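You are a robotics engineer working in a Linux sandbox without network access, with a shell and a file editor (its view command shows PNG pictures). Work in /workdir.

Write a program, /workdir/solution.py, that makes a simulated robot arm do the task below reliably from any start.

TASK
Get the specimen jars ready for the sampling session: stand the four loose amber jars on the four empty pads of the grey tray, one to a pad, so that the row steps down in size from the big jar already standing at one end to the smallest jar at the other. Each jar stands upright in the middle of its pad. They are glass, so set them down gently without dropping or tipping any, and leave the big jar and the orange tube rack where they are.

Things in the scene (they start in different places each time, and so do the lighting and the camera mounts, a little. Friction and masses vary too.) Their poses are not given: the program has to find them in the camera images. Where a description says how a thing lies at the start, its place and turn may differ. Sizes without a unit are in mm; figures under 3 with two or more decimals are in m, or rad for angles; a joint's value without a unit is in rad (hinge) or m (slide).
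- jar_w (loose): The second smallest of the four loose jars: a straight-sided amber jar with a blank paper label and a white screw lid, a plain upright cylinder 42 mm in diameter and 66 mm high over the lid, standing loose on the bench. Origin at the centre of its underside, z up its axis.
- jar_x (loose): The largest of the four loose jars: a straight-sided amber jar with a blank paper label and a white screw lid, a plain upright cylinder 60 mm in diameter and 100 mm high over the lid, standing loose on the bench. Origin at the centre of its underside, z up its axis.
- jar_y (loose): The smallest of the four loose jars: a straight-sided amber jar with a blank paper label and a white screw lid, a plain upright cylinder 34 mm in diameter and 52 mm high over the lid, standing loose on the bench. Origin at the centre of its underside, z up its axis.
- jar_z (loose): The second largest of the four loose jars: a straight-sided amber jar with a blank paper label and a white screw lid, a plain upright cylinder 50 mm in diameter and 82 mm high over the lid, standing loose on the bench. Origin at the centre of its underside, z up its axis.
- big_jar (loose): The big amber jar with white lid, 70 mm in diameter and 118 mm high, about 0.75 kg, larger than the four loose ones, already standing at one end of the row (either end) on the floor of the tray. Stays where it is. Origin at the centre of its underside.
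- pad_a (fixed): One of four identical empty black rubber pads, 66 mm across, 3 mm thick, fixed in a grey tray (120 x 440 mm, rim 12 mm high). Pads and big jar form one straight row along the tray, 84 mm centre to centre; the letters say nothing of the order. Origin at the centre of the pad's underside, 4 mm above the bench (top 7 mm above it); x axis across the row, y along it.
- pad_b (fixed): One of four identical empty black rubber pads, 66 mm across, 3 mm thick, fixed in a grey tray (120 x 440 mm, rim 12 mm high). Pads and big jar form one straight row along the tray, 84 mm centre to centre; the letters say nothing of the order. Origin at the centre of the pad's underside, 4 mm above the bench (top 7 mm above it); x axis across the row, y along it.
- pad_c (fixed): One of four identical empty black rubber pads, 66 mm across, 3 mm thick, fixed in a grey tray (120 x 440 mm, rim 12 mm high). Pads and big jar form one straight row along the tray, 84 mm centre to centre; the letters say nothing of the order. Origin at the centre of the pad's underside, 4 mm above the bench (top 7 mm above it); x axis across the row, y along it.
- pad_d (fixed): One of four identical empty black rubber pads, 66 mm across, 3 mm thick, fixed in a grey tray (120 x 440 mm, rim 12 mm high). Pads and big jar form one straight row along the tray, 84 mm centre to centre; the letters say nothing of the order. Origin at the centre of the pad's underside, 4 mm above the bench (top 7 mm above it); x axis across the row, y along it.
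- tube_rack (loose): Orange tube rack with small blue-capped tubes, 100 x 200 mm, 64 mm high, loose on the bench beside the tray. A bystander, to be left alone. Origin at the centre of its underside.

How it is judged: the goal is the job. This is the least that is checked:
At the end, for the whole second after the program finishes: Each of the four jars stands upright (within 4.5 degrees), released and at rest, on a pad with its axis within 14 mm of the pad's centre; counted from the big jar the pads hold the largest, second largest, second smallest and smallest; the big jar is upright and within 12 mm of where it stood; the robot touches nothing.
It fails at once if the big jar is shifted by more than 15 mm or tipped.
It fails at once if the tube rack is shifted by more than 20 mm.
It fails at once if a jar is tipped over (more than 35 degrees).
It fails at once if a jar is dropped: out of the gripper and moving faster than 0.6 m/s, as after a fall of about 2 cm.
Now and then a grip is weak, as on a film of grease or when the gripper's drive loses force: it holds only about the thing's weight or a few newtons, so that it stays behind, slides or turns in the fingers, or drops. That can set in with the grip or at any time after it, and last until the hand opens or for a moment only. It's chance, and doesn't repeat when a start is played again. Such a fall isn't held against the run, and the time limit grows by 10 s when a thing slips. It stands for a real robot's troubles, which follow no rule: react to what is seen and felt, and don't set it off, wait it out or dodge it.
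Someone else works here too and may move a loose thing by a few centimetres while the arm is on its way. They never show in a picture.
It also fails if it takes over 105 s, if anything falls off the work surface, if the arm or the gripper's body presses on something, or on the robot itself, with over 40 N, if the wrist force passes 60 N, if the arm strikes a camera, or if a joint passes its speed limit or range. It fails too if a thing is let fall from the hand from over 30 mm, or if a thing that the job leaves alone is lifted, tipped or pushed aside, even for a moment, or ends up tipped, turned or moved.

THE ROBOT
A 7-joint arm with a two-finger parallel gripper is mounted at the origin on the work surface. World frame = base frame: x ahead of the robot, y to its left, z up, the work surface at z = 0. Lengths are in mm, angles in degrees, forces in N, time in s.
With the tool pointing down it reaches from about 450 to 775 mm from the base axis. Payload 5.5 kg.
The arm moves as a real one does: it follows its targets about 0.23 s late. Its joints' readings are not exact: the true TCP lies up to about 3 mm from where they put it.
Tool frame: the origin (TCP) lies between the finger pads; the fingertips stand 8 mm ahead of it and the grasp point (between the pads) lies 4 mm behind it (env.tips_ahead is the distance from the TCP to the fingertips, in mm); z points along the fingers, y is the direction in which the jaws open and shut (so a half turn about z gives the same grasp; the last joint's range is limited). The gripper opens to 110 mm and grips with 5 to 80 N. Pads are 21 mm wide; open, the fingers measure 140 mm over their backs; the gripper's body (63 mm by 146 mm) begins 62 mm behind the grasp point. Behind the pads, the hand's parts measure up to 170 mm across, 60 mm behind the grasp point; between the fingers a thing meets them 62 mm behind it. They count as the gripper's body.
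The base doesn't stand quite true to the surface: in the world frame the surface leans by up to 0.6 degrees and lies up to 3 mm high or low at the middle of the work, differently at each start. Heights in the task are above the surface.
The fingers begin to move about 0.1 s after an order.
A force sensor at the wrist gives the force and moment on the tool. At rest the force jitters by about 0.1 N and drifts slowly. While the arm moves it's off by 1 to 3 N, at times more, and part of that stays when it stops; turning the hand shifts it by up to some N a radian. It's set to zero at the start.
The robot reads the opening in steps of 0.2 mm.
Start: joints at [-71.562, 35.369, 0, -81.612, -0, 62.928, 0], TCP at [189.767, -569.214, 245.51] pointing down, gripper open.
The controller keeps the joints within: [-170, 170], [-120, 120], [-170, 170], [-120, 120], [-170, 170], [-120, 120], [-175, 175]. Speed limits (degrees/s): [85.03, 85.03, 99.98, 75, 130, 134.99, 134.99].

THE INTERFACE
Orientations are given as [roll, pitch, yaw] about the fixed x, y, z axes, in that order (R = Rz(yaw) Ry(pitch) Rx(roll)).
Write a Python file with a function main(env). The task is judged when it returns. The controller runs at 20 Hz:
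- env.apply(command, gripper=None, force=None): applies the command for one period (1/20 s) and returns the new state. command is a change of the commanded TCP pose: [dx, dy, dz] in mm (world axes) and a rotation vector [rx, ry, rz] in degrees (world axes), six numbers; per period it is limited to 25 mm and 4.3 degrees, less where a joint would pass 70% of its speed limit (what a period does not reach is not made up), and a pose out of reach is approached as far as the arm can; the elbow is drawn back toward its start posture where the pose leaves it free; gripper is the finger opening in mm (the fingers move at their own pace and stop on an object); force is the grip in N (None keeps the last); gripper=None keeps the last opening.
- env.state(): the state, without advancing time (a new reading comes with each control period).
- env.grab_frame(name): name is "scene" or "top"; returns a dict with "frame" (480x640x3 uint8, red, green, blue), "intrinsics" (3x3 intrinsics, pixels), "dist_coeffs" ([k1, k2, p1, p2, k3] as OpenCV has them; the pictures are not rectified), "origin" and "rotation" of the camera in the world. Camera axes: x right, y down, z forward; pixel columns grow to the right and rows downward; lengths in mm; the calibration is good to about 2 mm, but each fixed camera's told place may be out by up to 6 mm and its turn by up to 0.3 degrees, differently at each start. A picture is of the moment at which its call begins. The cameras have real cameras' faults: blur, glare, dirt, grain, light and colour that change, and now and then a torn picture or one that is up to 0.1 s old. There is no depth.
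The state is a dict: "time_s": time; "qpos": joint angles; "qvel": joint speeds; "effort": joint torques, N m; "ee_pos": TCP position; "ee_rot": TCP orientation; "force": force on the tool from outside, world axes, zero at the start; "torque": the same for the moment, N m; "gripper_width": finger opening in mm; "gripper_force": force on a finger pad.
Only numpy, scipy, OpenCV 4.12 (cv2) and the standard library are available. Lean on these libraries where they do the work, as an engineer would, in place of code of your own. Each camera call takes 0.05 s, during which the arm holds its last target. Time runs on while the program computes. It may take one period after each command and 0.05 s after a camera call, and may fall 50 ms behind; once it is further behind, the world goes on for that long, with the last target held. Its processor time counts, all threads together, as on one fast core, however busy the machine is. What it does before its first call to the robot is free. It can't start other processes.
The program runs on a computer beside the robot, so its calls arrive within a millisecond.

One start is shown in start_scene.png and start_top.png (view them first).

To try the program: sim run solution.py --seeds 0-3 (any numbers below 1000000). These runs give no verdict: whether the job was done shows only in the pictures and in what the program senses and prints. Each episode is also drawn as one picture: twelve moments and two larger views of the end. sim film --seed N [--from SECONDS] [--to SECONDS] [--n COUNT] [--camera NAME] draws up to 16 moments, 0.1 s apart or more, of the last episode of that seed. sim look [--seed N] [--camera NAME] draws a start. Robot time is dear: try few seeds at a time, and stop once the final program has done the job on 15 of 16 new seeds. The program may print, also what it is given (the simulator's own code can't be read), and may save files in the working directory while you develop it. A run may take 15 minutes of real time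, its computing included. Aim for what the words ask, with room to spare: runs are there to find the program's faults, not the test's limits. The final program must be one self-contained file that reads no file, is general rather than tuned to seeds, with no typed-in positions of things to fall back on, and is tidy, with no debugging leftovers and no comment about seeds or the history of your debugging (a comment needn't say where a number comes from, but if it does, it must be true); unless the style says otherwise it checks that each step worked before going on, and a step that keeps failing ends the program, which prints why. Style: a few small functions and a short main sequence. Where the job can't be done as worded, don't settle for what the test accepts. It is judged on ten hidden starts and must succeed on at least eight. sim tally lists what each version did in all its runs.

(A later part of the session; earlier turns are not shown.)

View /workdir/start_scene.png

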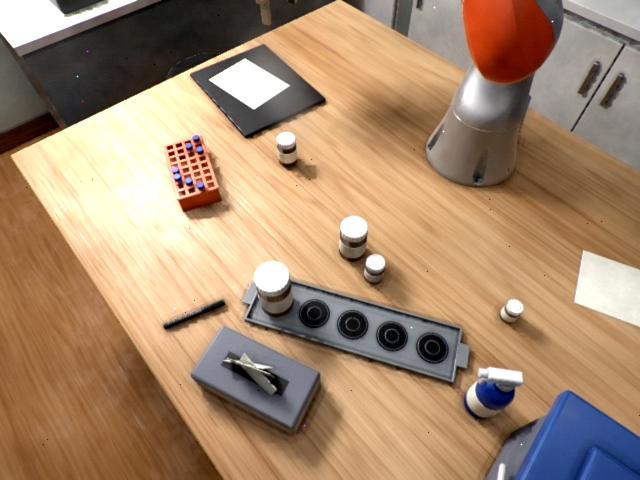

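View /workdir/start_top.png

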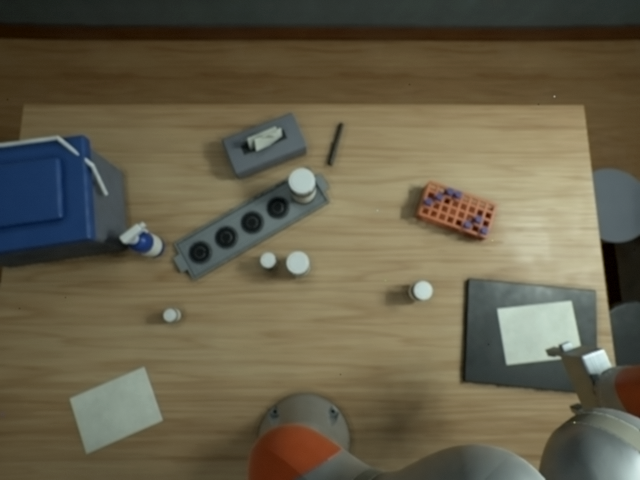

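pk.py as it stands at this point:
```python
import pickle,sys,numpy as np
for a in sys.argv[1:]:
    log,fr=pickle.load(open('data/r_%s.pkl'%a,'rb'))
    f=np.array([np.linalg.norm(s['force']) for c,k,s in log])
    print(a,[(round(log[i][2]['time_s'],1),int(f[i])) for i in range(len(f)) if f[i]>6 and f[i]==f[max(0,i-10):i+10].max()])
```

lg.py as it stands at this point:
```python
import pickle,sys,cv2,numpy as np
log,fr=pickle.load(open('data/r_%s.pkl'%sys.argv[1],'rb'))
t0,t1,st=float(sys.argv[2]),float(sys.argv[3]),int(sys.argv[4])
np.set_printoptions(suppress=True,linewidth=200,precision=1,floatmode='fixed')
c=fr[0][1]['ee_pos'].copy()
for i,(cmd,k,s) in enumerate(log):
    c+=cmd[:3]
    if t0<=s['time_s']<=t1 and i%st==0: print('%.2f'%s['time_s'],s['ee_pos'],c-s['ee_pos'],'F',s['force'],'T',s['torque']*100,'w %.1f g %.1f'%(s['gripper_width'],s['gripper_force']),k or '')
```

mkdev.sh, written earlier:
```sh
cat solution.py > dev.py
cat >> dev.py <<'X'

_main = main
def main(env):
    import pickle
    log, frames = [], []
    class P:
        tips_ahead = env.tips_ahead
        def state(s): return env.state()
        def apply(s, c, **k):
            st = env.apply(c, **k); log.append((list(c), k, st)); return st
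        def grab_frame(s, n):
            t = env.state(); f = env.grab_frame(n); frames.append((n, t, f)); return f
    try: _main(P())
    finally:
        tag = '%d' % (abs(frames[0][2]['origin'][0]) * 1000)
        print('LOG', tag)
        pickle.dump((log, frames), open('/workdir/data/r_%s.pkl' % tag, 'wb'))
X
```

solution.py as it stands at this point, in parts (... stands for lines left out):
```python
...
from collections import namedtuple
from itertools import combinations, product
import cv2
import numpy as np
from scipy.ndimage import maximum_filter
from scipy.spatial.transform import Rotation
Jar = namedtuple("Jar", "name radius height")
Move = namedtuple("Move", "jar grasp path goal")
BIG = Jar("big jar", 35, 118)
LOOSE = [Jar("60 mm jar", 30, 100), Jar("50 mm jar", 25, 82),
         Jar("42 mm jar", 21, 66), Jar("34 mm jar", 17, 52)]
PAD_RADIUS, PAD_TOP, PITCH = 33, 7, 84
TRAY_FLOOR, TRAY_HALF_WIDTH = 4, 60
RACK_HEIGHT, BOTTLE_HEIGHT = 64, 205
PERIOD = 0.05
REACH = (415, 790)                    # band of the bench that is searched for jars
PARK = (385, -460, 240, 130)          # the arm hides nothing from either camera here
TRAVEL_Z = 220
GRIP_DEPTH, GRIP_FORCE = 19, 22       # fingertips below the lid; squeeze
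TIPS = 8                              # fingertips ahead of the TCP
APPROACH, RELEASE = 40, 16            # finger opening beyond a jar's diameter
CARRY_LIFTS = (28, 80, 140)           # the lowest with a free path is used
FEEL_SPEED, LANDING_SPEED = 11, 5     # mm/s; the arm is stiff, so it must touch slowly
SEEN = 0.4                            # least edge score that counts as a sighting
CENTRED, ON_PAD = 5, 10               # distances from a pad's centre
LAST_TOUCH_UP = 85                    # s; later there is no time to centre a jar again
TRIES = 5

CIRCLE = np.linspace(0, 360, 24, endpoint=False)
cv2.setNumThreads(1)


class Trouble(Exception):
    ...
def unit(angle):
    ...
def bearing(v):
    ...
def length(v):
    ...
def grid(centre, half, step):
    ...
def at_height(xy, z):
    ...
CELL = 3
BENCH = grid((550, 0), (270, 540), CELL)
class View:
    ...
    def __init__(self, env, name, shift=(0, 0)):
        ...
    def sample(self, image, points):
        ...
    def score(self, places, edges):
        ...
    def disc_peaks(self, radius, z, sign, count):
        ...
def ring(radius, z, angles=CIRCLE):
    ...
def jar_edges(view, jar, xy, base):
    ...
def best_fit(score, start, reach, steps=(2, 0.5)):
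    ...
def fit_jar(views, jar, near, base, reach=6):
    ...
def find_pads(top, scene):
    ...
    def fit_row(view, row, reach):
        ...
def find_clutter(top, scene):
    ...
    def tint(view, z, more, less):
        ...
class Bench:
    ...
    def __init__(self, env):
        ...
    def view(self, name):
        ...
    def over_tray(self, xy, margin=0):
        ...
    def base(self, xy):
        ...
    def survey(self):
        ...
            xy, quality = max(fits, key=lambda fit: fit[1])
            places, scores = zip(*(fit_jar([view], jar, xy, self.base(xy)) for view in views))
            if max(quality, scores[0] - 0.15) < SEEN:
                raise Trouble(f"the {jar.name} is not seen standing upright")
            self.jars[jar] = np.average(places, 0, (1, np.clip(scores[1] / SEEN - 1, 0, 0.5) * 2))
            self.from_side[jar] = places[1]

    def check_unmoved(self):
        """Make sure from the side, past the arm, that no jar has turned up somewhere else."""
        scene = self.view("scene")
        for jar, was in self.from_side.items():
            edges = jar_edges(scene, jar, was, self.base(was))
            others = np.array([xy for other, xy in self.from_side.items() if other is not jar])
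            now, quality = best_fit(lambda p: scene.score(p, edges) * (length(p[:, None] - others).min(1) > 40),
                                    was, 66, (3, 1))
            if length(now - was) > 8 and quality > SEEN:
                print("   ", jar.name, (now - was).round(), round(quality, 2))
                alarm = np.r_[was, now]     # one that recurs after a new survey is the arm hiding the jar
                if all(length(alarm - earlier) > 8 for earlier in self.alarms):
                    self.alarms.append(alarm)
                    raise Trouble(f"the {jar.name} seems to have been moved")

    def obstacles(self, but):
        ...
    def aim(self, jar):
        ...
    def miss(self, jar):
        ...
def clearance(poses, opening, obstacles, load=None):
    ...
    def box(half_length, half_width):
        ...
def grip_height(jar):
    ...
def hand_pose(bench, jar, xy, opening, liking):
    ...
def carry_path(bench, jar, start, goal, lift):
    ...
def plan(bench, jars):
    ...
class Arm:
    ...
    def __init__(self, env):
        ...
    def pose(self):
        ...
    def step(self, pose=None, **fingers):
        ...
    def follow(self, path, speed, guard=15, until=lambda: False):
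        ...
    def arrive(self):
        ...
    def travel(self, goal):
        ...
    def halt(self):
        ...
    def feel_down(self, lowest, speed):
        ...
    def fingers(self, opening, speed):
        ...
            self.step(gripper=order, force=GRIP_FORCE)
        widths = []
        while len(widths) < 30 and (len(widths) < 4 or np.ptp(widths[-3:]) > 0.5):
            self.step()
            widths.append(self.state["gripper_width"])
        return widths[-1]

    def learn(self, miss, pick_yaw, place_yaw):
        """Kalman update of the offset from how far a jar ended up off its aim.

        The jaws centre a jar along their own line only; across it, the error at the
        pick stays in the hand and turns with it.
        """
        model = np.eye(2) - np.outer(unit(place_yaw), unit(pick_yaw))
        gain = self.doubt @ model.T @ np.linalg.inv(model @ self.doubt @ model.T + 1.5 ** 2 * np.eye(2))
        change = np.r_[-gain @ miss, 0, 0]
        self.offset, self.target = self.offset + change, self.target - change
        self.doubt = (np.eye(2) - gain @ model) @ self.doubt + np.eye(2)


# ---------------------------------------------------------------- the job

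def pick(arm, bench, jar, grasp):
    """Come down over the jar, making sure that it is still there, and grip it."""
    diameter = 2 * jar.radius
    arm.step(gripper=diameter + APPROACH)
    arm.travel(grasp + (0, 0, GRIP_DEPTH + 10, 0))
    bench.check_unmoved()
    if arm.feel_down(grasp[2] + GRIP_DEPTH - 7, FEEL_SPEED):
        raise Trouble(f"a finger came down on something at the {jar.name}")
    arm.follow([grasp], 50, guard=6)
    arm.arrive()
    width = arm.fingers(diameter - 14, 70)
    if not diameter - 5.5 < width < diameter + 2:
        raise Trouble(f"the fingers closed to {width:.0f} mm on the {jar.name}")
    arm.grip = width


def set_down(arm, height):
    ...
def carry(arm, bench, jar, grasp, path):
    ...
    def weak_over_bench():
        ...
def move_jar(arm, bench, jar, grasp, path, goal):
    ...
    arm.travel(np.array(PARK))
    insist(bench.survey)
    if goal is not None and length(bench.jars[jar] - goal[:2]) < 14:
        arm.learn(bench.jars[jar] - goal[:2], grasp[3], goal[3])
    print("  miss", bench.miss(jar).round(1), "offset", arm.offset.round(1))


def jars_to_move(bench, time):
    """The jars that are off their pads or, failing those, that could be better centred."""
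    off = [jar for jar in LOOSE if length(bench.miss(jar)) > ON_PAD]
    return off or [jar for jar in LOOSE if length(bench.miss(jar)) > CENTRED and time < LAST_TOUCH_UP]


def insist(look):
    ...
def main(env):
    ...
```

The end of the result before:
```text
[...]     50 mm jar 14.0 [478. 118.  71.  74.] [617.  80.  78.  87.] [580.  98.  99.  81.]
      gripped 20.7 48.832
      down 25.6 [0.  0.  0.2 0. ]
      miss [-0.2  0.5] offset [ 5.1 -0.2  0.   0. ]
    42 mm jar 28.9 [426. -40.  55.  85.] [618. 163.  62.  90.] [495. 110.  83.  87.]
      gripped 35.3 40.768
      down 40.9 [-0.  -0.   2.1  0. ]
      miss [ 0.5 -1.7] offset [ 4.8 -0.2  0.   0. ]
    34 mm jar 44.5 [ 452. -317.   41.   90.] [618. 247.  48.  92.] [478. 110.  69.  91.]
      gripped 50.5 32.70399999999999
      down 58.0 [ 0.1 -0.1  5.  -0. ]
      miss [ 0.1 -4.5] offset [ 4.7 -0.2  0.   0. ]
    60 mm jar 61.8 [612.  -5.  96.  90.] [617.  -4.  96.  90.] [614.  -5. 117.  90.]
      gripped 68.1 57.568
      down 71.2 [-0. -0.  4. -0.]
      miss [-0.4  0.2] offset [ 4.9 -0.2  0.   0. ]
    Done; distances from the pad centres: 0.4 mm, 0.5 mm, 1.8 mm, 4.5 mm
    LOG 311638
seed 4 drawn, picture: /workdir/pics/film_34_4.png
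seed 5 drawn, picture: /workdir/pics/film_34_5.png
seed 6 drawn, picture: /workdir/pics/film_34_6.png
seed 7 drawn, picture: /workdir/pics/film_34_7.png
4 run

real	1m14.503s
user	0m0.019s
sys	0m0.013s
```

```bash
cd /workdir; python3 pk.py 328389 330497 311638; python3 lg.py 328389 5.8 7.6 2;echo; python3 lg.py 328389 10.9 11.9 2; echo; python3 lg.py 328389 20.4 23.6 2; echo; python3 lg.py 330497 37.8 40 1; echo;  python3 lg.py 330497 49.6 52.8 2
```

```bash
cd /workdir; sim film --seed 5 --from 38.3 --to 39.9 --n 16 --camera scene
```

```text
328389 [(7.4, 6), (11.5, 30), (38.3, 13), (54.9, 13), (71.2, 15), (84.8, 16)]
330497 [(11.8, 14), (28.0, 8), (68.9, 13), (85.6, 12)]
311638 [(11.1, 29), (25.6, 14), (58.0, 20), (68.2, 6), (71.2, 21)]
5.89 [ 463.0 -114.3   89.2] [ 0.0  0.0 -0.2] F [-0.0  0.2 -0.2] T [1.1 0.1 0.5] w 97.7 g 0.0 {'gripper': np.float64(89.797), 'force': 22}
5.99 [ 463.0 -114.2   89.1] [ 0.0 -0.0 -0.1] F [-0.0  0.2  0.1] T [ 1.2 -0.0 -0.9] w 91.6 g 0.0 {'gripper': np.float64(83.059), 'force': 22}
6.09 [ 463.0 -114.2   89.0] [ 0.0 -0.0 -0.0] F [0.1 0.3 0.1] T [ 1.3 -0.4  0.7] w 84.9 g 0.0 {'gripper': np.float64(76.321), 'force': 22}
6.19 [ 463.0 -114.3   89.0] [ 0.0  0.0 -0.0] F [-0.1  0.3 -0.1] T [ 1.6 -0.6  0.3] w 78.2 g 0.0 {'gripper': np.float64(69.583), 'force': 22}
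6.29 [ 463.0 -114.2   89.0] [-0.0 -0.0 -0.0] F [-0.0  0.3 -0.1] T [ 1.9 -2.2 -0.0] w 71.5 g 0.1 {'gripper': np.float64(62.845), 'force': 22}
6.39 [ 463.0 -114.2   89.0] [-0.0 -0.0 -0.0] F [0.9 0.2 0.1] T [  1.0 -16.8   0.6] w 64.7 g 0.4 {'gripper': np.float64(56.107), 'force': 22}
6.49 [ 463.0 -114.2   89.0] [ 0.0 -0.0 -0.0] F [0.1 0.2 0.6] T [-0.8 -4.5  0.4] w 58.5 g 22.0 {'gripper': np.float64(49.369), 'force': 22}
6.59 [ 463.0 -114.2   89.0] [-0.0 -0.0 -0.0] F [-0.1  0.2  0.7] T [ 0.3 -0.5  0.5] w 58.5 g 22.0 
6.69 [ 463.0 -114.3   89.0] [-0.0  0.0  0.0] F [0.0 0.2 0.6] T [0.4 0.2 0.3] w 58.5 g 22.0 
6.79 [ 463.0 -114.2   89.0] [ 0.0 -0.0  0.1] F [-0.1  0.1  0.6] T [ 0.1 -0.8  0.4] w 58.5 g 22.0 
6.89 [ 462.9 -114.2   89.0] [ 0.1 -0.0  1.7] F [ 0.0  0.2 -2.6] T [ 0.8 -0.9 -0.3] w 58.5 g 22.0 
6.99 [ 462.9 -114.3   89.6] [0.1 0.0 5.5] F [ 0.4  0.2 -3.0] T [1.0 0.5 0.2] w 58.5 g 22.0 
7.09 [ 462.8 -114.2   91.7] [ 0.2 -0.1  9.3] F [-0.1 -0.0 -3.4] T [ 0.4  0.3 -0.1] w 58.5 g 22.0 
7.19 [ 462.9 -114.2   95.5] [ 0.1 -0.0 11.5] F [ 0.2 -0.1 -3.2] T [ 1.8 -0.2  0.2] w 58.5 g 22.0 
7.29 [ 462.9 -114.2  100.5] [ 0.1 -0.0 12.1] F [ 0.5  0.2 -2.5] T [ 1.7  0.1 -0.3] w 58.5 g 22.0 
7.39 [ 463.0 -114.2  105.8] [ 0.0 -0.0 10.2] F [ 0.1  0.0 -1.8] T [ 0.9 -0.1  0.1] w 58.5 g 20.8 
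7.49 [ 463.0 -114.2  110.5] [ 0.0 -0.0  6.4] F [-0.2  0.1 -2.1] T [ 2.0 -0.1 -0.1] w 57.6 g 22.0 
7.59 [ 463.0 -114.3  113.8] [0.1 0.3 3.2] F [-0.4  0.1 -2.1] T [ 2.3  0.7 -0.2] w 57.6 g 22.0 

10.99 [586.4 108.4 107.8] [ 0.1  0.0 -2.3] F [ 0.1  0.6 -2.6] T [1.7 0.3 0.3] w 57.6 g 22.0 
11.09 [586.4 108.4 106.7] [ 0.1  0.0 -2.3] F [ 0.1  0.2 -2.4] T [2.3 0.5 0.1] w 57.6 g 22.0 
11.19 [586.4 108.4 105.6] [ 0.1  0.0 -2.3] F [-0.0  0.1 -2.6] T [1.9 1.0 0.2] w 57.6 g 22.0 
11.29 [586.4 108.4 104.5] [ 0.1  0.0 -2.3] F [-0.2  0.3 -2.6] T [ 2.1  0.6 -0.0] w 57.6 g 22.0 
11.39 [586.4 108.4 103.4] [ 0.1 -0.0 -2.3] F [-0.3  0.4 -2.7] T [1.9 0.5 0.2] w 57.6 g 22.0 
11.49 [586.6 108.4 102.8] [-0.1  0.0  0.5] F [-7.0 -2.2 28.7] T [-53.2 171.1   1.0] w 57.6 g 22.0 
11.59 [586.5 108.3 102.8] [-0.1  0.1  0.5] F [-6.2 -2.0 20.1] T [-49.1 147.8   1.0] w 57.6 g 22.0 {'gripper': np.float64(66.78399999999999), 'force': 22}
11.69 [586.5 108.5 102.8] [-0.0 -0.1  0.6] F [-0.1  0.4 -0.0] T [1.7 0.4 0.5] w 64.5 g 0.0 {'gripper': np.float64(76.0), 'force': 22}
11.79 [586.5 108.4 103.0] [-0.0  0.0  0.3] F [0.1 0.2 0.1] T [2.1 0.6 0.5] w 73.5 g 0.0 
11.89 [586.5 108.4 103.2] [-0.0 -0.0  0.1] F [0.0 0.2 0.2] T [1.6 0.2 0.7] w 75.7 g 0.0 

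20.44 [ 393.8 -154.0   55.0] [ 0.0 -0.0 -0.0] F [-0.1  0.5  0.1] T [ 1.4  0.4 -0.4] w 53.5 g 0.0 {'gripper': np.float64(44.87), 'force': 22}
20.54 [ 393.8 -154.0   55.0] [ 0.0  0.0 -0.0] F [-0.2  0.3  0.1] T [ 1.3 -0.3 -0.3] w 46.6 g 0.0 {'gripper': np.float64(38.122), 'force': 22}
20.64 [ 393.8 -154.0   55.0] [ 0.0 -0.0 -0.0] F [0.1 0.4 0.4] T [ 1.1 -1.3  0.3] w 41.2 g 22.0 {'gripper': np.float64(31.374000000000002), 'force': 22}
20.74 [ 393.8 -154.0   55.0] [0.0 0.0 0.0] F [-0.1  0.3  0.3] T [ 1.1 -1.2  0.2] w 41.2 g 22.0 
20.84 [ 393.8 -154.0   55.0] [-0.0 -0.0  0.0] F [0.0 0.3 0.4] T [ 1.8 -0.4  0.3] w 41.4 g 8.9 
20.94 [ 393.8 -154.0   55.0] [-0.0 -0.0  0.1] F [-0.1  0.3  0.3] T [ 0.8 -0.3 -0.1] w 41.7 g 6.5 
21.04 [ 393.8 -154.0   55.0] [ 0.0 -0.0 -0.4] F [-0.2  0.4  0.2] T [ 1.9 -0.4  0.3] w 41.7 g 6.4 
21.14 [ 393.8 -154.0   54.9] [-0.0  0.0 -0.8] F [-0.2  0.4  0.8] T [1.7 2.6 0.3] w 41.7 g 6.4 
21.24 [ 393.8 -154.0   54.6] [ 0.0  0.0 -1.0] F [-0.3  0.4  0.9] T [1.2 1.7 0.8] w 41.7 g 6.4 
21.34 [ 393.8 -154.0   54.2] [ 0.0  0.0 -1.1] F [-0.2  0.4  0.6] T [1.1 3.0 0.2] w 41.7 g 6.4 
21.44 [ 393.8 -154.0   53.7] [ 0.0 -0.0 -1.1] F [-0.1  0.3  0.7] T [1.6 1.1 0.2] w 41.7 g 6.4 
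21.54 [ 393.8 -154.0   53.2] [ 0.0  0.0 -1.1] F [-0.2  0.4  0.7] T [ 2.2 -1.4  0.3] w 41.7 g 6.4 
21.64 [ 393.8 -154.0   52.7] [ 0.0 -0.0 -1.1] F [-0.1  0.4  0.7] T [ 1.6 -0.7 -0.1] w 41.7 g 6.4 
21.74 [ 393.8 -154.0   52.2] [-0.0  0.0 -1.1] F [-0.2  0.5  0.8] T [ 1.3 -0.0  0.3] w 41.7 g 6.4 
21.84 [ 393.8 -154.0   51.7] [ 0.0 -0.0 -1.1] F [-0.2  0.5  0.8] T [ 1.4  0.6 -0.1] w 41.7 g 6.4 
21.94 [ 393.8 -154.0   51.2] [ 0.0 -0.0 -1.1] F [-0.2  0.3  1.1] T [1.3 1.2 0.2] w 41.7 g 6.4 
22.04 [ 393.8 -154.0   50.7] [ 0.0  0.0 -1.1] F [0.0 0.6 0.8] T [ 1.1  1.3 -0.1] w 41.7 g 6.4 
22.14 [ 393.8 -154.0   50.2] [ 0.0 -0.0 -1.1] F [-0.0  0.4  0.8] T [1.0 2.1 0.5] w 41.7 g 6.4 
22.24 [ 393.8 -154.0   49.7] [ 0.0 -0.0 -1.1] F [0.0 0.5 0.7] T [ 1.4  2.4 -0.3] w 41.7 g 6.4 
22.34 [ 393.8 -154.0   49.2] [-0.0  0.0 -1.1] F [0.1 0.4 0.7] T [ 2.1  3.2 -0.5] w 41.7 g 6.4 
22.44 [ 393.8 -154.0   48.7] [ 0.0 -0.0 -1.1] F [-0.1  0.6  0.7] T [1.5 3.0 0.7] w 41.7 g 6.4 
22.54 [ 393.8 -154.0   48.2] [ 0.0  0.0 -1.1] F [-0.1  0.5  0.6] T [1.6 3.9 0.3] w 41.7 g 6.4 
22.64 [ 393.8 -154.0   47.7] [ 0.0  0.0 -1.1] F [-0.2  0.4  0.7] T [1.1 5.5 0.3] w 41.7 g 6.4 
22.74 [ 393.8 -154.0   47.2] [ 0.0 -0.0 -1.1] F [-0.4  0.3  0.9] T [ 1.2  5.3 -0.1] w 41.7 g 6.4 
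22.84 [ 393.8 -154.0   46.7] [ 0.0 -0.0 -1.1] F [-0.3  0.4  0.8] T [ 1.0  5.9 -0.3] w 41.9 g 6.4 
22.94 [ 393.8 -154.0   46.2] [ 0.1 -0.0 -1.1] F [-0.1  0.1  0.5] T [ 1.5  6.4 -0.2] w 41.9 g 6.4 
23.04 [ 393.8 -154.0   45.7] [ 0.0 -0.0 -1.1] F [-0.2  0.4  0.7] T [ 1.1  6.3 -0.0] w 41.9 g 6.4 
23.14 [ 393.8 -154.0   45.2] [ 0.1 -0.0 -1.1] F [-0.3  0.3  0.8] T [ 1.0  8.0 -0.4] w 41.9 g 6.4 
23.24 [ 393.8 -154.0   44.7] [ 0.0 -0.0 -1.1] F [-0.5  0.3  0.9] T [ 0.9  9.3 -0.3] w 41.9 g 6.4 
23.34 [ 393.8 -154.0   44.2] [ 0.0 -0.0 -1.1] F [-0.4  0.3  0.7] T [ 1.0  9.3 -0.3] w 41.9 g 6.4 
23.44 [ 393.8 -154.0   43.7] [ 0.0 -0.0 -0.9] F [-0.5  0.2  0.7] T [ 1.1  9.3 -0.2] w 41.9 g 6.4 {'gripper': np.float64(45.916), 'force': 22}
23.54 [ 393.8 -154.0   43.3] [ 0.0  0.0 -0.4] F [-0.1  0.2  0.1] T [ 1.1 -0.2 -0.1] w 44.4 g 0.0 {'gripper': np.float64(53.972), 'force': 22}

37.82 [468.2 224.3  55.0] [0.0 0.0 0.0] F [ 0.4 -0.3  0.2] T [-1.2 -1.6  1.2] w 53.5 g 0.0 {'gripper': np.float64(44.87), 'force': 22}
37.87 [468.3 224.3  55.0] [ 0.0 -0.0 -0.0] F [ 0.4 -0.2  0.1] T [-1.2 -2.2  1.6] w 50.0 g 0.0 {'gripper': np.float64(41.495999999999995), 'force': 22}
37.92 [468.2 224.3  55.0] [ 0.0  0.0 -0.0] F [ 0.3 -0.3  0.0] T [-1.1 -2.0  0.9] w 46.6 g 0.0 {'gripper': np.float64(38.122), 'force': 22}
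37.97 [468.2 224.3  55.0] [ 0.0  0.0 -0.0] F [-0.1 -0.1  0.1] T [2.3 5.6 1.4] w 43.2 g 0.1 {'gripper': np.float64(34.748), 'force': 22}
38.02 [468.3 224.3  55.0] [-0.0 -0.0 -0.0] F [ 0.3 -0.3  0.1] T [1.2 0.3 1.4] w 41.0 g 22.0 {'gripper': np.float64(31.374000000000002), 'force': 22}
38.07 [468.2 224.3  55.0] [0.0 0.0 0.0] F [ 0.4 -0.3  0.1] T [ 0.3 -0.1  1.2] w 40.8 g 22.0 {'gripper': np.float64(28.0), 'force': 22}
38.12 [468.2 224.3  55.0] [0.0 0.0 0.0] F [ 0.3 -0.1  0.0] T [ 0.5 -0.8  0.7] w 40.8 g 22.0 
38.17 [468.2 224.3  55.0] [0.0 0.0 0.0] F [ 0.3 -0.1  0.1] T [ 0.3 -0.2  1.0] w 40.8 g 22.0 
38.22 [468.2 224.3  55.0] [ 0.0  0.0 -0.0] F [ 0.3 -0.2  0.1] T [0.6 0.2 0.9] w 40.8 g 22.0 
38.27 [468.2 224.3  55.0] [ 0.0 -0.0 -0.0] F [ 0.4 -0.2  0.0] T [0.6 0.8 0.7] w 40.8 g 22.0 
38.32 [468.2 224.3  55.0] [0.0 0.0 0.1] F [ 0.3 -0.2  0.1] T [ 0.0 -0.0  1.1] w 40.8 g 22.0 
38.37 [468.2 224.3  55.0] [0.0 0.0 0.6] F [ 0.4 -0.1 -0.4] T [ 0.7 -1.7  1.5] w 40.8 g 22.0 
38.42 [468.2 224.3  55.0] [0.1 0.0 1.7] F [ 0.4 -0.3 -1.0] T [-0.9 -1.4  1.9] w 40.8 g 22.0 
38.47 [468.2 224.3  55.2] [0.0 0.1 3.4] F [ 0.6 -0.4 -1.2] T [-0.2 -2.0  1.6] w 40.8 g 22.0 
38.52 [468.2 224.3  55.7] [0.1 0.0 5.5] F [ 0.5 -0.3 -1.5] T [-0.5 -2.2  1.2] w 40.8 g 22.0 
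38.57 [468.2 224.3  56.5] [0.1 0.1 7.5] F [ 0.2 -0.8 -1.4] T [-1.0 -2.3  1.3] w 40.8 g 22.0 
38.62 [468.2 224.3  57.8] [0.1 0.0 9.2] F [ 0.5 -0.5 -1.5] T [-1.0 -1.8  1.3] w 40.8 g 22.0 
38.67 [468.2 224.3  59.5] [ 0.1  0.0 10.5] F [ 0.1 -0.1 -1.4] T [-1.0 -1.5  0.9] w 40.8 g 22.0 
38.72 [468.2 224.3  61.6] [ 0.1  0.0 11.4] F [ 0.3 -0.6 -1.3] T [ 0.2 -2.3  1.0] w 40.8 g 22.0 
38.77 [468.2 224.3  63.9] [ 0.1  0.0 12.0] F [ 0.3 -0.6 -1.1] T [-0.4 -2.6  1.2] w 40.8 g 22.0 
38.82 [468.2 224.3  66.5] [ 0.0  0.0 12.1] F [ 0.2 -0.6 -1.3] T [-1.5 -2.8  1.4] w 40.8 g 22.0 
38.87 [468.3 224.3  69.2] [-0.0  0.0 11.5] F [-0.1 -0.2 -1.4] T [-1.2 -2.8  1.4] w 40.8 g 22.0 
38.92 [468.3 224.3  71.9] [-0.0  0.0 10.2] F [ 0.3 -0.4 -1.1] T [ 0.0 -2.4  0.4] w 40.8 g 22.0 
38.97 [468.3 224.3  74.4] [-0.0 -0.0  8.4] F [ 0.6  0.1 -1.0] T [ 0.3 -1.6  0.4] w 40.8 g 22.0 
39.02 [468.3 224.3  76.6] [-0.0 -0.0  6.4] F [ 0.3 -0.3 -0.8] T [-0.1 -2.0  0.6] w 41.2 g 11.8 
39.07 [468.3 224.3  78.4] [-0.0  0.0  4.6] F [ 0.6 -0.3 -0.5] T [-0.1 -2.2  1.2] w 41.0 g 9.9 
39.12 [468.3 224.3  79.8] [-0.0 -0.0  3.2] F [ 0.0 -0.4  0.3] T [2.5 3.5 1.0] w 39.6 g 9.7 
39.17 [468.3 224.4  80.8] [-0.0 -0.0  2.2] F [ 0.2 -0.5  0.5] T [-0.2 -3.2  1.3] w 34.3 g 0.0 
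39.22 [468.3 224.3  81.6] [-0.0 -0.0  1.4] F [ 0.3 -0.2  0.4] T [-0.1 -2.5  0.9] w 30.2 g 0.0 {'gripper': np.float64(39.0176), 'force': 22}
39.27 [468.3 224.3  82.0] [-0.0  0.0  1.0] F [ 0.5 -0.4  0.2] T [ 0.1 -2.8  1.8] w 28.7 g 0.0 {'gripper': np.float64(43.7632), 'force': 22}
39.32 [468.3 224.4  82.4] [-0.0 -0.0  0.6] F [ 0.5 -0.4  0.2] T [-0.9 -3.3  0.7] w 34.7 g 0.0 {'gripper': np.float64(48.5088), 'force': 22}
39.37 [468.3 224.3  82.6] [ 0.0 -0.0  0.4] F [ 0.5 -0.1  0.0] T [-0.8 -2.1  0.4] w 40.5 g 0.0 {'gripper': np.float64(53.254400000000004), 'force': 22}
39.42 [468.3 224.3  82.7] [-0.0  0.0  0.3] F [ 0.4 -0.4 -0.1] T [-0.8 -2.5  1.2] w 45.7 g 0.0 {'gripper': np.float64(58.0), 'force': 22}
39.47 [468.3 224.3  82.8] [ 0.0 -0.0  0.2] F [ 0.4 -0.2 -0.0] T [-0.2 -2.3  0.4] w 50.4 g 0.0 
39.52 [468.3 224.3  82.9] [0.0 0.0 0.1] F [ 0.4 -0.1 -0.0] T [-0.3 -2.2 -0.1] w 55.3 g 0.0 
39.57 [468.3 224.3  82.9] [ 0.0 -0.0  0.1] F [ 0.5 -0.2  0.1] T [-0.2 -2.1  0.8] w 57.1 g 0.0 
39.62 [468.2 224.3  83.0] [0.0 0.0 0.0] F [ 0.5 -0.1  0.1] T [-0.3 -2.7  0.8] w 57.6 g 0.0 
39.67 [468.3 224.3  83.0] [0.0 0.0 0.0] F [ 0.3 -0.1 -0.0] T [-0.0 -2.7  0.9] w 57.8 g 0.0 
39.72 [468.3 224.3  83.0] [-0.0  0.0  0.0] F [ 0.3 -0.3  0.1] T [-0.1 -2.4  0.7] w 58.0 g 0.0 
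39.77 [468.2 224.3  83.0] [0.0 0.0 0.5] F [ 0.3 -0.3 -0.1] T [-0.1 -1.7  0.7] w 58.0 g 0.0 
39.82 [468.3 224.3  83.0] [ 0.0 -0.0  2.5] F [ 0.3 -0.2 -0.2] T [-0.5 -2.1  1.1] w 58.0 g 0.0 
39.87 [468.2 224.3  83.3] [0.0 0.0 6.9] F [ 0.4 -0.1 -0.3] T [-0.9 -2.5  1.0] w 58.0 g 0.0 
39.92 [468.2 224.3  84.0] [ 0.1  0.0 14.0] F [ 0.3 -0.3 -0.6] T [-0.4 -2.8  1.5] w 58.0 g 0.0 
39.97 [468.1 224.3  85.9] [ 0.1  0.1 22.6] F [ 0.3 -0.1 -1.0] T [-1.0 -2.1  1.5] w 58.0 g 0.0 

49.60 [476.0 226.3  55.0] [0.0 0.0 0.0] F [ 0.2 -0.4  0.0] T [-1.4 -0.5  1.0] w 46.6 g 0.0 {'gripper': np.float64(38.122), 'force': 22}
49.70 [476.0 226.3  55.0] [0.0 0.0 0.0] F [ 0.2 -0.2  0.0] T [0.4 0.3 1.2] w 41.0 g 22.0 {'gripper': np.float64(31.374000000000002), 'force': 22}
49.80 [476.0 226.3  55.0] [0.1 0.0 0.0] F [ 0.2 -0.1  0.2] T [-0.3 -0.0  1.0] w 40.8 g 22.0 
49.90 [476.0 226.3  55.0] [ 0.0 -0.0  0.0] F [ 0.1 -0.2  0.0] T [-1.3 -0.7  2.2] w 41.4 g 6.0 
50.00 [476.0 226.3  55.0] [ 0.0 -0.0  0.1] F [ 0.2 -0.3  0.1] T [-0.9 -0.1  2.0] w 41.4 g 5.5 
50.10 [476.0 226.3  55.0] [ 0.0  0.0 -0.4] F [ 0.1 -0.2  0.2] T [-0.6  1.7  1.7] w 41.4 g 5.5 
50.20 [476.0 226.3  54.9] [ 0.0 -0.0 -0.8] F [-0.1 -0.3  0.7] T [0.3 3.1 1.6] w 41.4 g 5.5 
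50.30 [476.0 226.3  54.6] [ 0.0  0.0 -1.0] F [-0.0 -0.1  0.7] T [1.0 3.1 1.4] w 41.7 g 5.5 
50.40 [476.0 226.3  54.2] [ 0.0 -0.0 -1.1] F [-0.1 -0.2  0.9] T [0.8 3.1 0.5] w 41.7 g 5.5 
50.50 [476.0 226.3  53.7] [ 0.0  0.0 -1.1] F [-0.1 -0.0  0.6] T [1.2 2.4 0.9] w 41.7 g 5.5 
50.60 [476.0 226.3  53.2] [-0.0 -0.0 -1.1] F [0.0 0.0 0.6] T [1.9 2.4 0.8] w 41.7 g 5.5 
50.70 [476.0 226.3  52.7] [ 0.0 -0.0 -1.1] F [0.0 0.1 0.5] T [2.2 1.9 0.2] w 41.7 g 5.5 
50.80 [476.0 226.3  52.2] [ 0.0 -0.0 -1.1] F [ 0.3 -0.1  0.6] T [1.5 3.0 1.2] w 41.7 g 5.5 
50.90 [476.0 226.3  51.7] [ 0.0  0.0 -1.1] F [ 0.1 -0.2  0.6] T [1.7 2.2 0.4] w 41.7 g 5.5 
51.00 [476.0 226.3  51.2] [ 0.1 -0.0 -1.1] F [0.2 0.0 0.6] T [2.3 3.1 1.3] w 41.7 g 5.5 
51.10 [476.0 226.3  50.7] [ 0.0  0.0 -1.1] F [-0.0 -0.0  0.5] T [1.9 2.0 1.3] w 41.7 g 5.5 
51.20 [476.0 226.4  50.2] [ 0.1 -0.0 -1.1] F [ 0.0 -0.2  0.3] T [2.6 2.8 1.1] w 41.7 g 5.5 
51.30 [476.0 226.3  49.7] [ 0.0  0.0 -1.1] F [ 0.2 -0.1  0.8] T [1.5 2.5 1.2] w 41.7 g 5.5 
51.40 [476.0 226.3  49.2] [ 0.1  0.0 -1.1] F [0.2 0.1 0.5] T [1.5 1.3 1.1] w 41.7 g 5.5 
51.50 [476.0 226.3  48.7] [ 0.0  0.0 -1.1] F [0.1 0.0 0.2] T [ 1.2 -0.1  1.5] w 41.7 g 5.5 
51.60 [476.0 226.3  48.2] [ 0.0  0.0 -1.1] F [0.3 0.0 0.7] T [-0.4 -1.0  0.4] w 41.7 g 5.5 
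51.70 [476.0 226.3  47.7] [-0.0  0.0 -1.1] F [ 0.4 -0.2  0.7] T [-1.6 -3.9  0.8] w 41.7 g 5.5 
51.80 [476.1 226.3  47.3] [-0.0 -0.0 -1.1] F [ 0.3 -0.2  0.4] T [-1.9 -5.2  0.8] w 41.7 g 5.5 
51.90 [476.0 226.3  46.7] [-0.0  0.0 -1.1] F [ 0.5 -0.0  0.4] T [-1.8 -5.2  0.8] w 41.9 g 5.5 
52.00 [476.0 226.3  46.3] [-0.0 -0.0 -1.2] F [ 0.4 -0.2  0.7] T [-2.0 -4.7  0.5] w 41.9 g 5.5 
52.10 [476.0 226.3  45.7] [ 0.0  0.0 -1.1] F [ 0.3 -0.4  0.8] T [-1.9 -3.7  0.4] w 41.9 g 5.5 
52.20 [476.0 226.3  45.2] [ 0.0  0.0 -1.1] F [ 0.5 -0.2  0.6] T [-2.0 -3.5  0.5] w 41.9 g 5.5 
52.30 [476.0 226.3  44.8] [-0.0  0.0 -1.1] F [ 0.5 -0.2  0.4] T [-1.5 -3.4  1.5] w 41.9 g 5.5 
52.40 [476.0 226.3  44.2] [-0.0 -0.0 -1.1] F [ 0.5 -0.2  0.5] T [-1.8 -2.6  1.1] w 41.9 g 5.5 
52.50 [476.0 226.3  43.8] [ 0.0  0.0 -0.9] F [ 0.4 -0.4  0.5] T [-1.7 -3.0  1.7] w 41.9 g 5.5 {'gripper': np.float64(45.916), 'force': 22}
52.60 [476.0 226.3  43.3] [-0.0 -0.0 -0.5] F [ 0.1 -0.3 -0.3] T [-0.8 -1.2  0.8] w 44.4 g 0.0 {'gripper': np.float64(53.972), 'force': 22}
52.70 [476.0 226.4  43.1] [-0.0 -0.1 -0.2] F [ 0.2 -0.2 -0.1] T [-0.4 -1.0  1.6] w 51.7 g 0.0 
52.80 [476.0 226.3  43.0] [ 0.0  0.0 -0.1] F [ 0.3 -0.2  0.1] T [-0.5 -0.8  1.0] w 57.3 g 0.0
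```

```text
picture: /workdir/pics/part_0_5.png
```

View /workdir/pics/part_0_5.png

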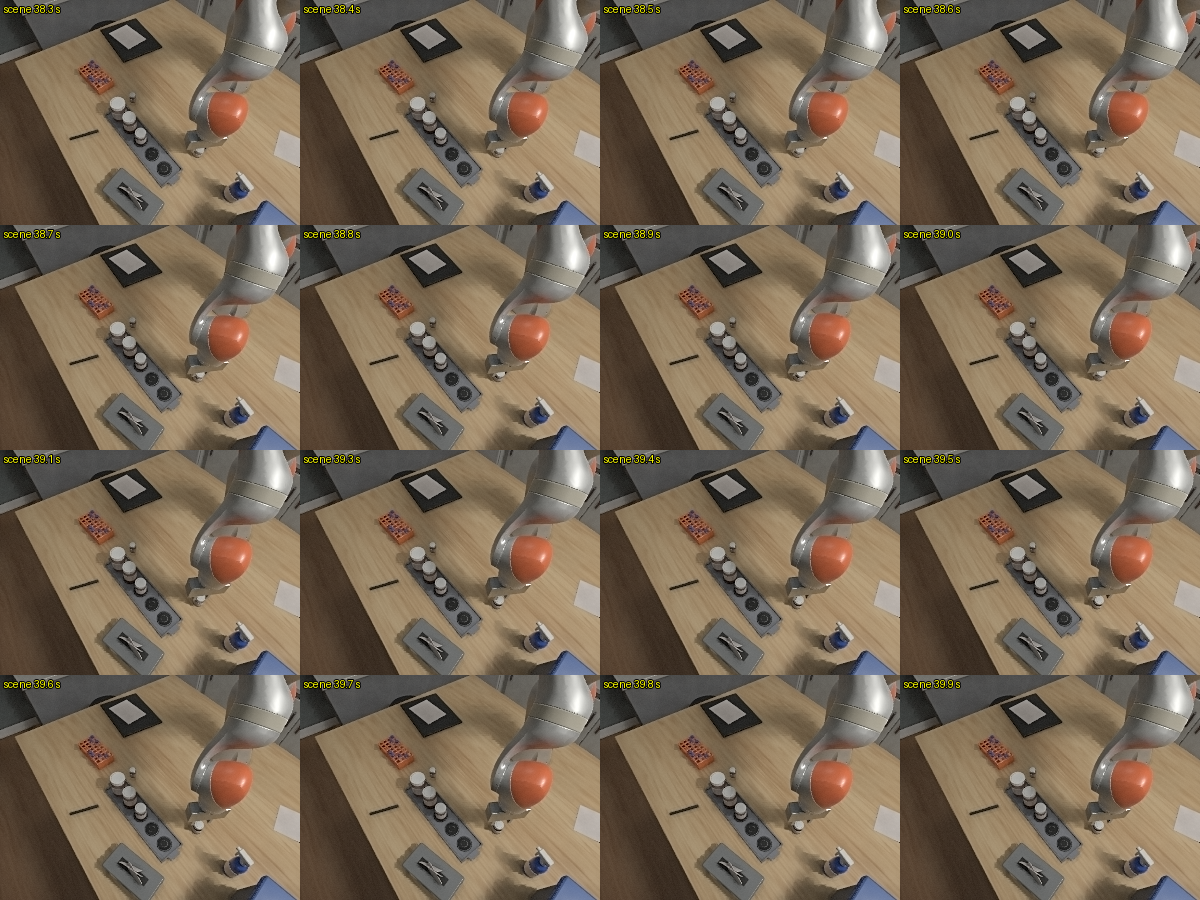

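```bash
cd /workdir; cat > gs.py <<'E'
import pickle,sys,glob,numpy as np
for f in sorted(glob.glob('data/r_*.pkl')):
    log,fr=pickle.load(open(f,'rb')); seg=[];out=[]
    for c,k,s in log:
        if s['gripper_force']>3: seg.append(s)
        elif seg:
            if len(seg)>12:
                w=np.array([s['gripper_width'] for s in seg[4:-2]]); g=np.array([s['gripper_force'] for s in seg[4:-2]])
                out.append('%.0fs dw%.1f g%.1f'%(seg[0]['time_s'],abs(w-w[0]).max(),g.min()))
            seg=[]
    print(f[7:13],' | '.join(out))
E
python3 gs.py; python3 lg.py 311638 6.9 8.2 2
```

```text
311638 7s dw0.2 g14.2 | 20s dw0.0 g22.0 | 35s dw0.0 g22.0 | 50s dw0.0 g22.0 | 68s dw0.2 g14.8
328389 6s dw0.9 g20.8 | 21s dw0.4 g6.4 | 32s dw0.0 g22.0 | 48s dw0.0 g22.0 | 65s dw0.0 g22.0 | 81s dw0.0 g38.6
329660 12s dw0.0 g5.5 | 21s dw0.0 g30.0 | 36s dw0.0 g30.0 | 52s dw0.0 g30.0 | 68s dw0.0 g30.0
330160 7s dw0.0 g30.0 | 23s dw0.0 g42.3 | 36s dw0.0 g30.0 | 51s dw0.0 g30.0
330497 7s dw0.0 g22.0 | 21s dw0.0 g22.0 | 38s dw0.4 g11.8 | 50s dw0.4 g5.5 | 63s dw0.2 g22.0 | 79s dw0.0 g22.0
332969 13s dw0.2 g30.0 | 27s dw0.0 g30.0 | 40s dw0.0 g30.0 | 55s dw0.0 g30.0
338034 7s dw0.0 g30.0 | 26s dw0.0 g30.0 | 46s dw0.0 g30.0 | 64s dw0.0 g30.0
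365869 12s dw0.0 g31.0 | 26s dw0.0 g22.0 | 42s dw0.0 g22.0 | 58s dw0.0 g22.0
6.91 [497.9  -5.0  89.1] [-0.1  0.0 -0.1] F [0.6 0.0 1.4] T [  0.5 -19.1   0.3] w 57.6 g 22.5 
7.01 [497.9  -5.0  89.1] [-0.1 -0.0 -0.1] F [ 0.7 -0.1  1.4] T [  0.8 -19.3   0.6] w 57.6 g 22.5 
7.11 [497.9  -5.0  89.1] [-0.1  0.0  0.0] F [ 0.7 -0.1  1.4] T [  0.2 -19.1   0.5] w 57.6 g 22.5 
7.21 [497.8  -5.0  89.1] [-0.0  0.0  1.6] F [ 0.3 -0.1 -1.6] T [ 2.3 -7.2 -0.2] w 57.6 g 22.4 
7.31 [497.7  -5.0  89.7] [ 0.1 -0.0  5.5] F [ 0.9  0.0 -2.3] T [  1.1 -13.0  -0.1] w 57.6 g 22.0 
7.41 [497.6  -5.0  91.8] [0.1 0.0 9.2] F [-0.4 -0.2 -1.7] T [1.1 3.1 0.6] w 57.8 g 14.2 
7.51 [497.7  -5.0  95.6] [ 0.1 -0.0 11.4] F [-0.4 -0.4 -2.7] T [0.9 0.7 0.5] w 57.6 g 22.0 
7.61 [497.7  -5.0 100.5] [ 0.1  0.0 12.1] F [ 0.1  0.2 -2.3] T [ 1.3 -0.5  0.6] w 57.6 g 22.0 
7.71 [497.7  -5.0 105.8] [ 0.0  0.0 10.2] F [ 0.3 -0.1 -2.2] T [0.5 0.2 0.3] w 57.6 g 22.0 
7.81 [497.8  -5.0 110.6] [-0.0  0.0  6.4] F [ 0.2  0.1 -1.8] T [ 1.7 -0.5 -0.5] w 57.6 g 22.0 
7.91 [497.8  -5.0 113.8] [0.3 0.1 3.2] F [ 0.0  0.0 -2.0] T [ 1.3 -0.1 -0.3] w 57.6 g 22.0 
8.01 [497.9  -4.9 115.5] [4.0 1.0 1.5] F [-0.5 -0.4 -2.0] T [ 0.3  2.4 -0.3] w 57.6 g 22.0 
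8.11 [499.4  -4.6 116.3] [13.2  3.2  0.7] F [-1.0 -0.3 -2.6] T [-0.5  7.3  0.3] w 57.6 g 22.0
```

```bash
cd /workdir; python3 - <<'E'
s=open('solution.py').read()
def rep(a,b):
    global s
    assert s.count(a)==1,a
    s=s.replace(a,b)
rep("LAST_TOUCH_UP = 85 ","LAST_TOUCH_UP = 80 ")
rep("def check_unmoved(self):","def check_unmoved(self, wanted):")
rep('''quality > SEEN:
                print("   ", jar.name, (now - was).round(), round(quality, 2))
''','''quality > (SEEN if jar is wanted else CLEARLY_SEEN):
''')
rep("SEEN = 0.4                            # least edge score that counts as a sighting","SEEN, CLEARLY_SEEN = 0.4, 0.55        # edge scores that count as a sighting")
rep('''    def learn(self''','''    def grip_is_weak(self):
        return (self.state["gripper_force"] < 0.8 * GRIP_FORCE
                or abs(self.state["gripper_width"] - self.grip) > 0.6)

    def learn(self''')
a=s.index("def pick(arm"); b=s.index("def jars_to_move")
s=s[:a]+'''def approach(arm, bench, jar, grasp):
    """Bring the open fingers down over the jar's lid, making sure that it is still there."""
    arm.step(gripper=2 * jar.radius + APPROACH)
    arm.travel(grasp + (0, 0, GRIP_DEPTH + 10, 0))
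    bench.check_unmoved(jar)
    if arm.feel_down(grasp[2] + GRIP_DEPTH - 7, FEEL_SPEED):
        raise Trouble("a finger came down on something")


def grip(arm, jar, pose):
    """Close the fingers on the jar at pose and check by their opening that it is the right one."""
    arm.follow([pose], 50, guard=6)
    arm.arrive()
    width = arm.fingers(2 * jar.radius - 14, 70)
    if not -5.5 < width - 2 * jar.radius < 2:
        raise Trouble(f"the fingers closed to {width:.0f} mm")
    arm.grip = width


def release(arm, jar):
    arm.fingers(max(arm.state["gripper_width"], 2 * jar.radius + RELEASE), 100)


def set_down(arm, height):
    """Lower the jar until the surface, expected with the TCP at height, takes its weight."""
    if arm.target[2] > height + 30:
        arm.follow([np.r_[arm.target[:2], height + 22, arm.target[3]]], 80, guard=6)
    if arm.feel_down(height + 3, FEEL_SPEED) or arm.feel_down(height - 4, LANDING_SPEED):
        return
    if not (arm.grip_is_weak() or arm.feel_down(height - 12, LANDING_SPEED)):   # a weak grip just slides
        raise Trouble("nothing was felt under the jar")


def carry(arm, bench, jar, path):
    """Take the jar along the path; where its grip weakens, stand it down and grip it afresh."""
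    standing = bench.base(path[0, :2]) + grip_height(jar)
    low = path[0, 2] <= grip_height(jar) + CARRY_LIFTS[0]

    def must_stop():
        over_bench = low and not bench.over_tray(arm.target[:2], jar.radius + 5)
        return arm.grip_is_weak() and (over_bench or length(arm.target[:2] - path[0, :2]) < 1)

    for _ in range(TRIES):
        try:
            through = arm.follow(path[:1], 60, until=must_stop) and arm.follow(path, 150, 8, must_stop)
            arm.arrive()
        except Trouble:
            if arm.grip:                    # the way is blocked: put the jar back
                arm.follow(path[length(path - arm.pose()).argmin()::-1], 100, guard=30)
                arm.arrive()
                set_down(arm, standing)
            raise
        if through:
            return
        print(f"{jar.name}: the grip weakened; gripping again")
        here = np.r_[arm.target[:2], path[0, 2], arm.target[3]]
        path = np.vstack([here, path[min(length(path - here).argmin() + 1, len(path) - 1):]])
        set_down(arm, standing)
        release(arm, jar)
        grip(arm, jar, np.r_[here[:2], standing, here[3]])
    raise Trouble("the grip keeps failing")


def move_jar(arm, bench, jar, grasp, path, goal):
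    """Take one jar to its pad, park, look at the result and learn from it."""
    placed = False
    try:
        approach(arm, bench, jar, grasp)
        grip(arm, jar, grasp)
        carry(arm, bench, jar, path)
        set_down(arm, goal[2])
        placed = True
    except Trouble as trouble:
        print(f"{jar.name}: {trouble}")
    release(arm, jar)
    arm.travel(np.array(PARK))
    insist(bench.survey)
    print(f"{jar.name}: {length(bench.miss(jar)):.1f} mm from its pad's centre at {arm.state['time_s']:.0f} s")
    if placed and length(bench.jars[jar] - goal[:2]) < 14:
        arm.learn(bench.jars[jar] - goal[:2], grasp[3], goal[3])


'''+s[b:]
rep("TRIES = 5","TRIES = 6")
open('solution.py','w').write(s)
E
sh mkdev.sh; time sim run dev.py --seeds 8-11
```

```text
seed 8: ran (69.52 s, 0.52 s of it while the program computed)
  peaks (forces smoothed over 0.04 s; joint_speed as a share of its limit): {'wrist_N': 14.58, 'joint_speed': 0.59}; upsets: ['jar_x was moved 16 mm at 3.5 s']
  printed:
    60 mm jar: the 60 mm jar seems to have been moved
    60 mm jar: 213.2 mm from its pad's centre at 8 s
    60 mm jar: 1.7 mm from its pad's centre at 24 s
    50 mm jar: 1.0 mm from its pad's centre at 38 s
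    42 mm jar: 2.0 mm from its pad's centre at 53 s
    34 mm jar: 1.9 mm from its pad's centre at 68 s
    Done; distances from the pad centres: 1.7 mm, 1.2 mm, 2.0 mm, 1.9 mm
    LOG 356395
seed 9: ran (72.78 s, 0.58 s of it while the program computed)
  peaks (forces smoothed over 0.04 s; joint_speed as a share of its limit): {'wrist_N': 10.77, 'joint_speed': 0.58}; upsets: ['jar_x was moved 22 mm at 3.8 s']
  printed:
    60 mm jar: the 60 mm jar seems to have been moved
    60 mm jar: 449.4 mm from its pad's centre at 8 s
    60 mm jar: 4.3 mm from its pad's centre at 26 s
    50 mm jar: 1.4 mm from its pad's centre at 42 s
    42 mm jar: 0.5 mm from its pad's centre at 56 s
    34 mm jar: 0.4 mm from its pad's centre at 71 s
    Done; distances from the pad centres: 4.3 mm, 1.4 mm, 0.5 mm, 0.4 mm
    LOG 338703
seed 10: ran (67.64 s, 0.49 s of it while the program computed)
  peaks (forces smoothed over 0.04 s; joint_speed as a share of its limit): {'wrist_N': 12.25, 'joint_speed': 0.58}
  printed:
    60 mm jar: 3.1 mm from its pad's centre at 17 s
    50 mm jar: 3.2 mm from its pad's centre at 35 s
    42 mm jar: 1.5 mm from its pad's centre at 50 s
    34 mm jar: 3.2 mm from its pad's centre at 66 s
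    Done; distances from the pad centres: 2.7 mm, 3.2 mm, 1.5 mm, 3.2 mm
    LOG 365280
seed 11: ran (80.1 s, 0.55 s of it while the program computed)
  peaks (forces smoothed over 0.04 s; joint_speed as a share of its limit): {'wrist_N': 12.57, 'joint_speed': 0.57}
  printed:
    60 mm jar: 7.6 mm from its pad's centre at 16 s
    50 mm jar: 1.1 mm from its pad's centre at 32 s
    42 mm jar: 4.0 mm from its pad's centre at 49 s
    34 mm jar: 2.0 mm from its pad's centre at 65 s
    60 mm jar: 0.9 mm from its pad's centre at 78 s
    Done; distances from the pad centres: 0.9 mm, 1.1 mm, 4.0 mm, 2.0 mm
    LOG 322645
seed 8 drawn, picture: /workdir/pics/film_38_8.png
seed 9 drawn, picture: /workdir/pics/film_38_9.png
seed 10 drawn, picture: /workdir/pics/film_38_10.png
seed 11 drawn, picture: /workdir/pics/film_38_11.png
4 run

real	0m56.549s
user	0m0.028s
sys	0m0.004s
```

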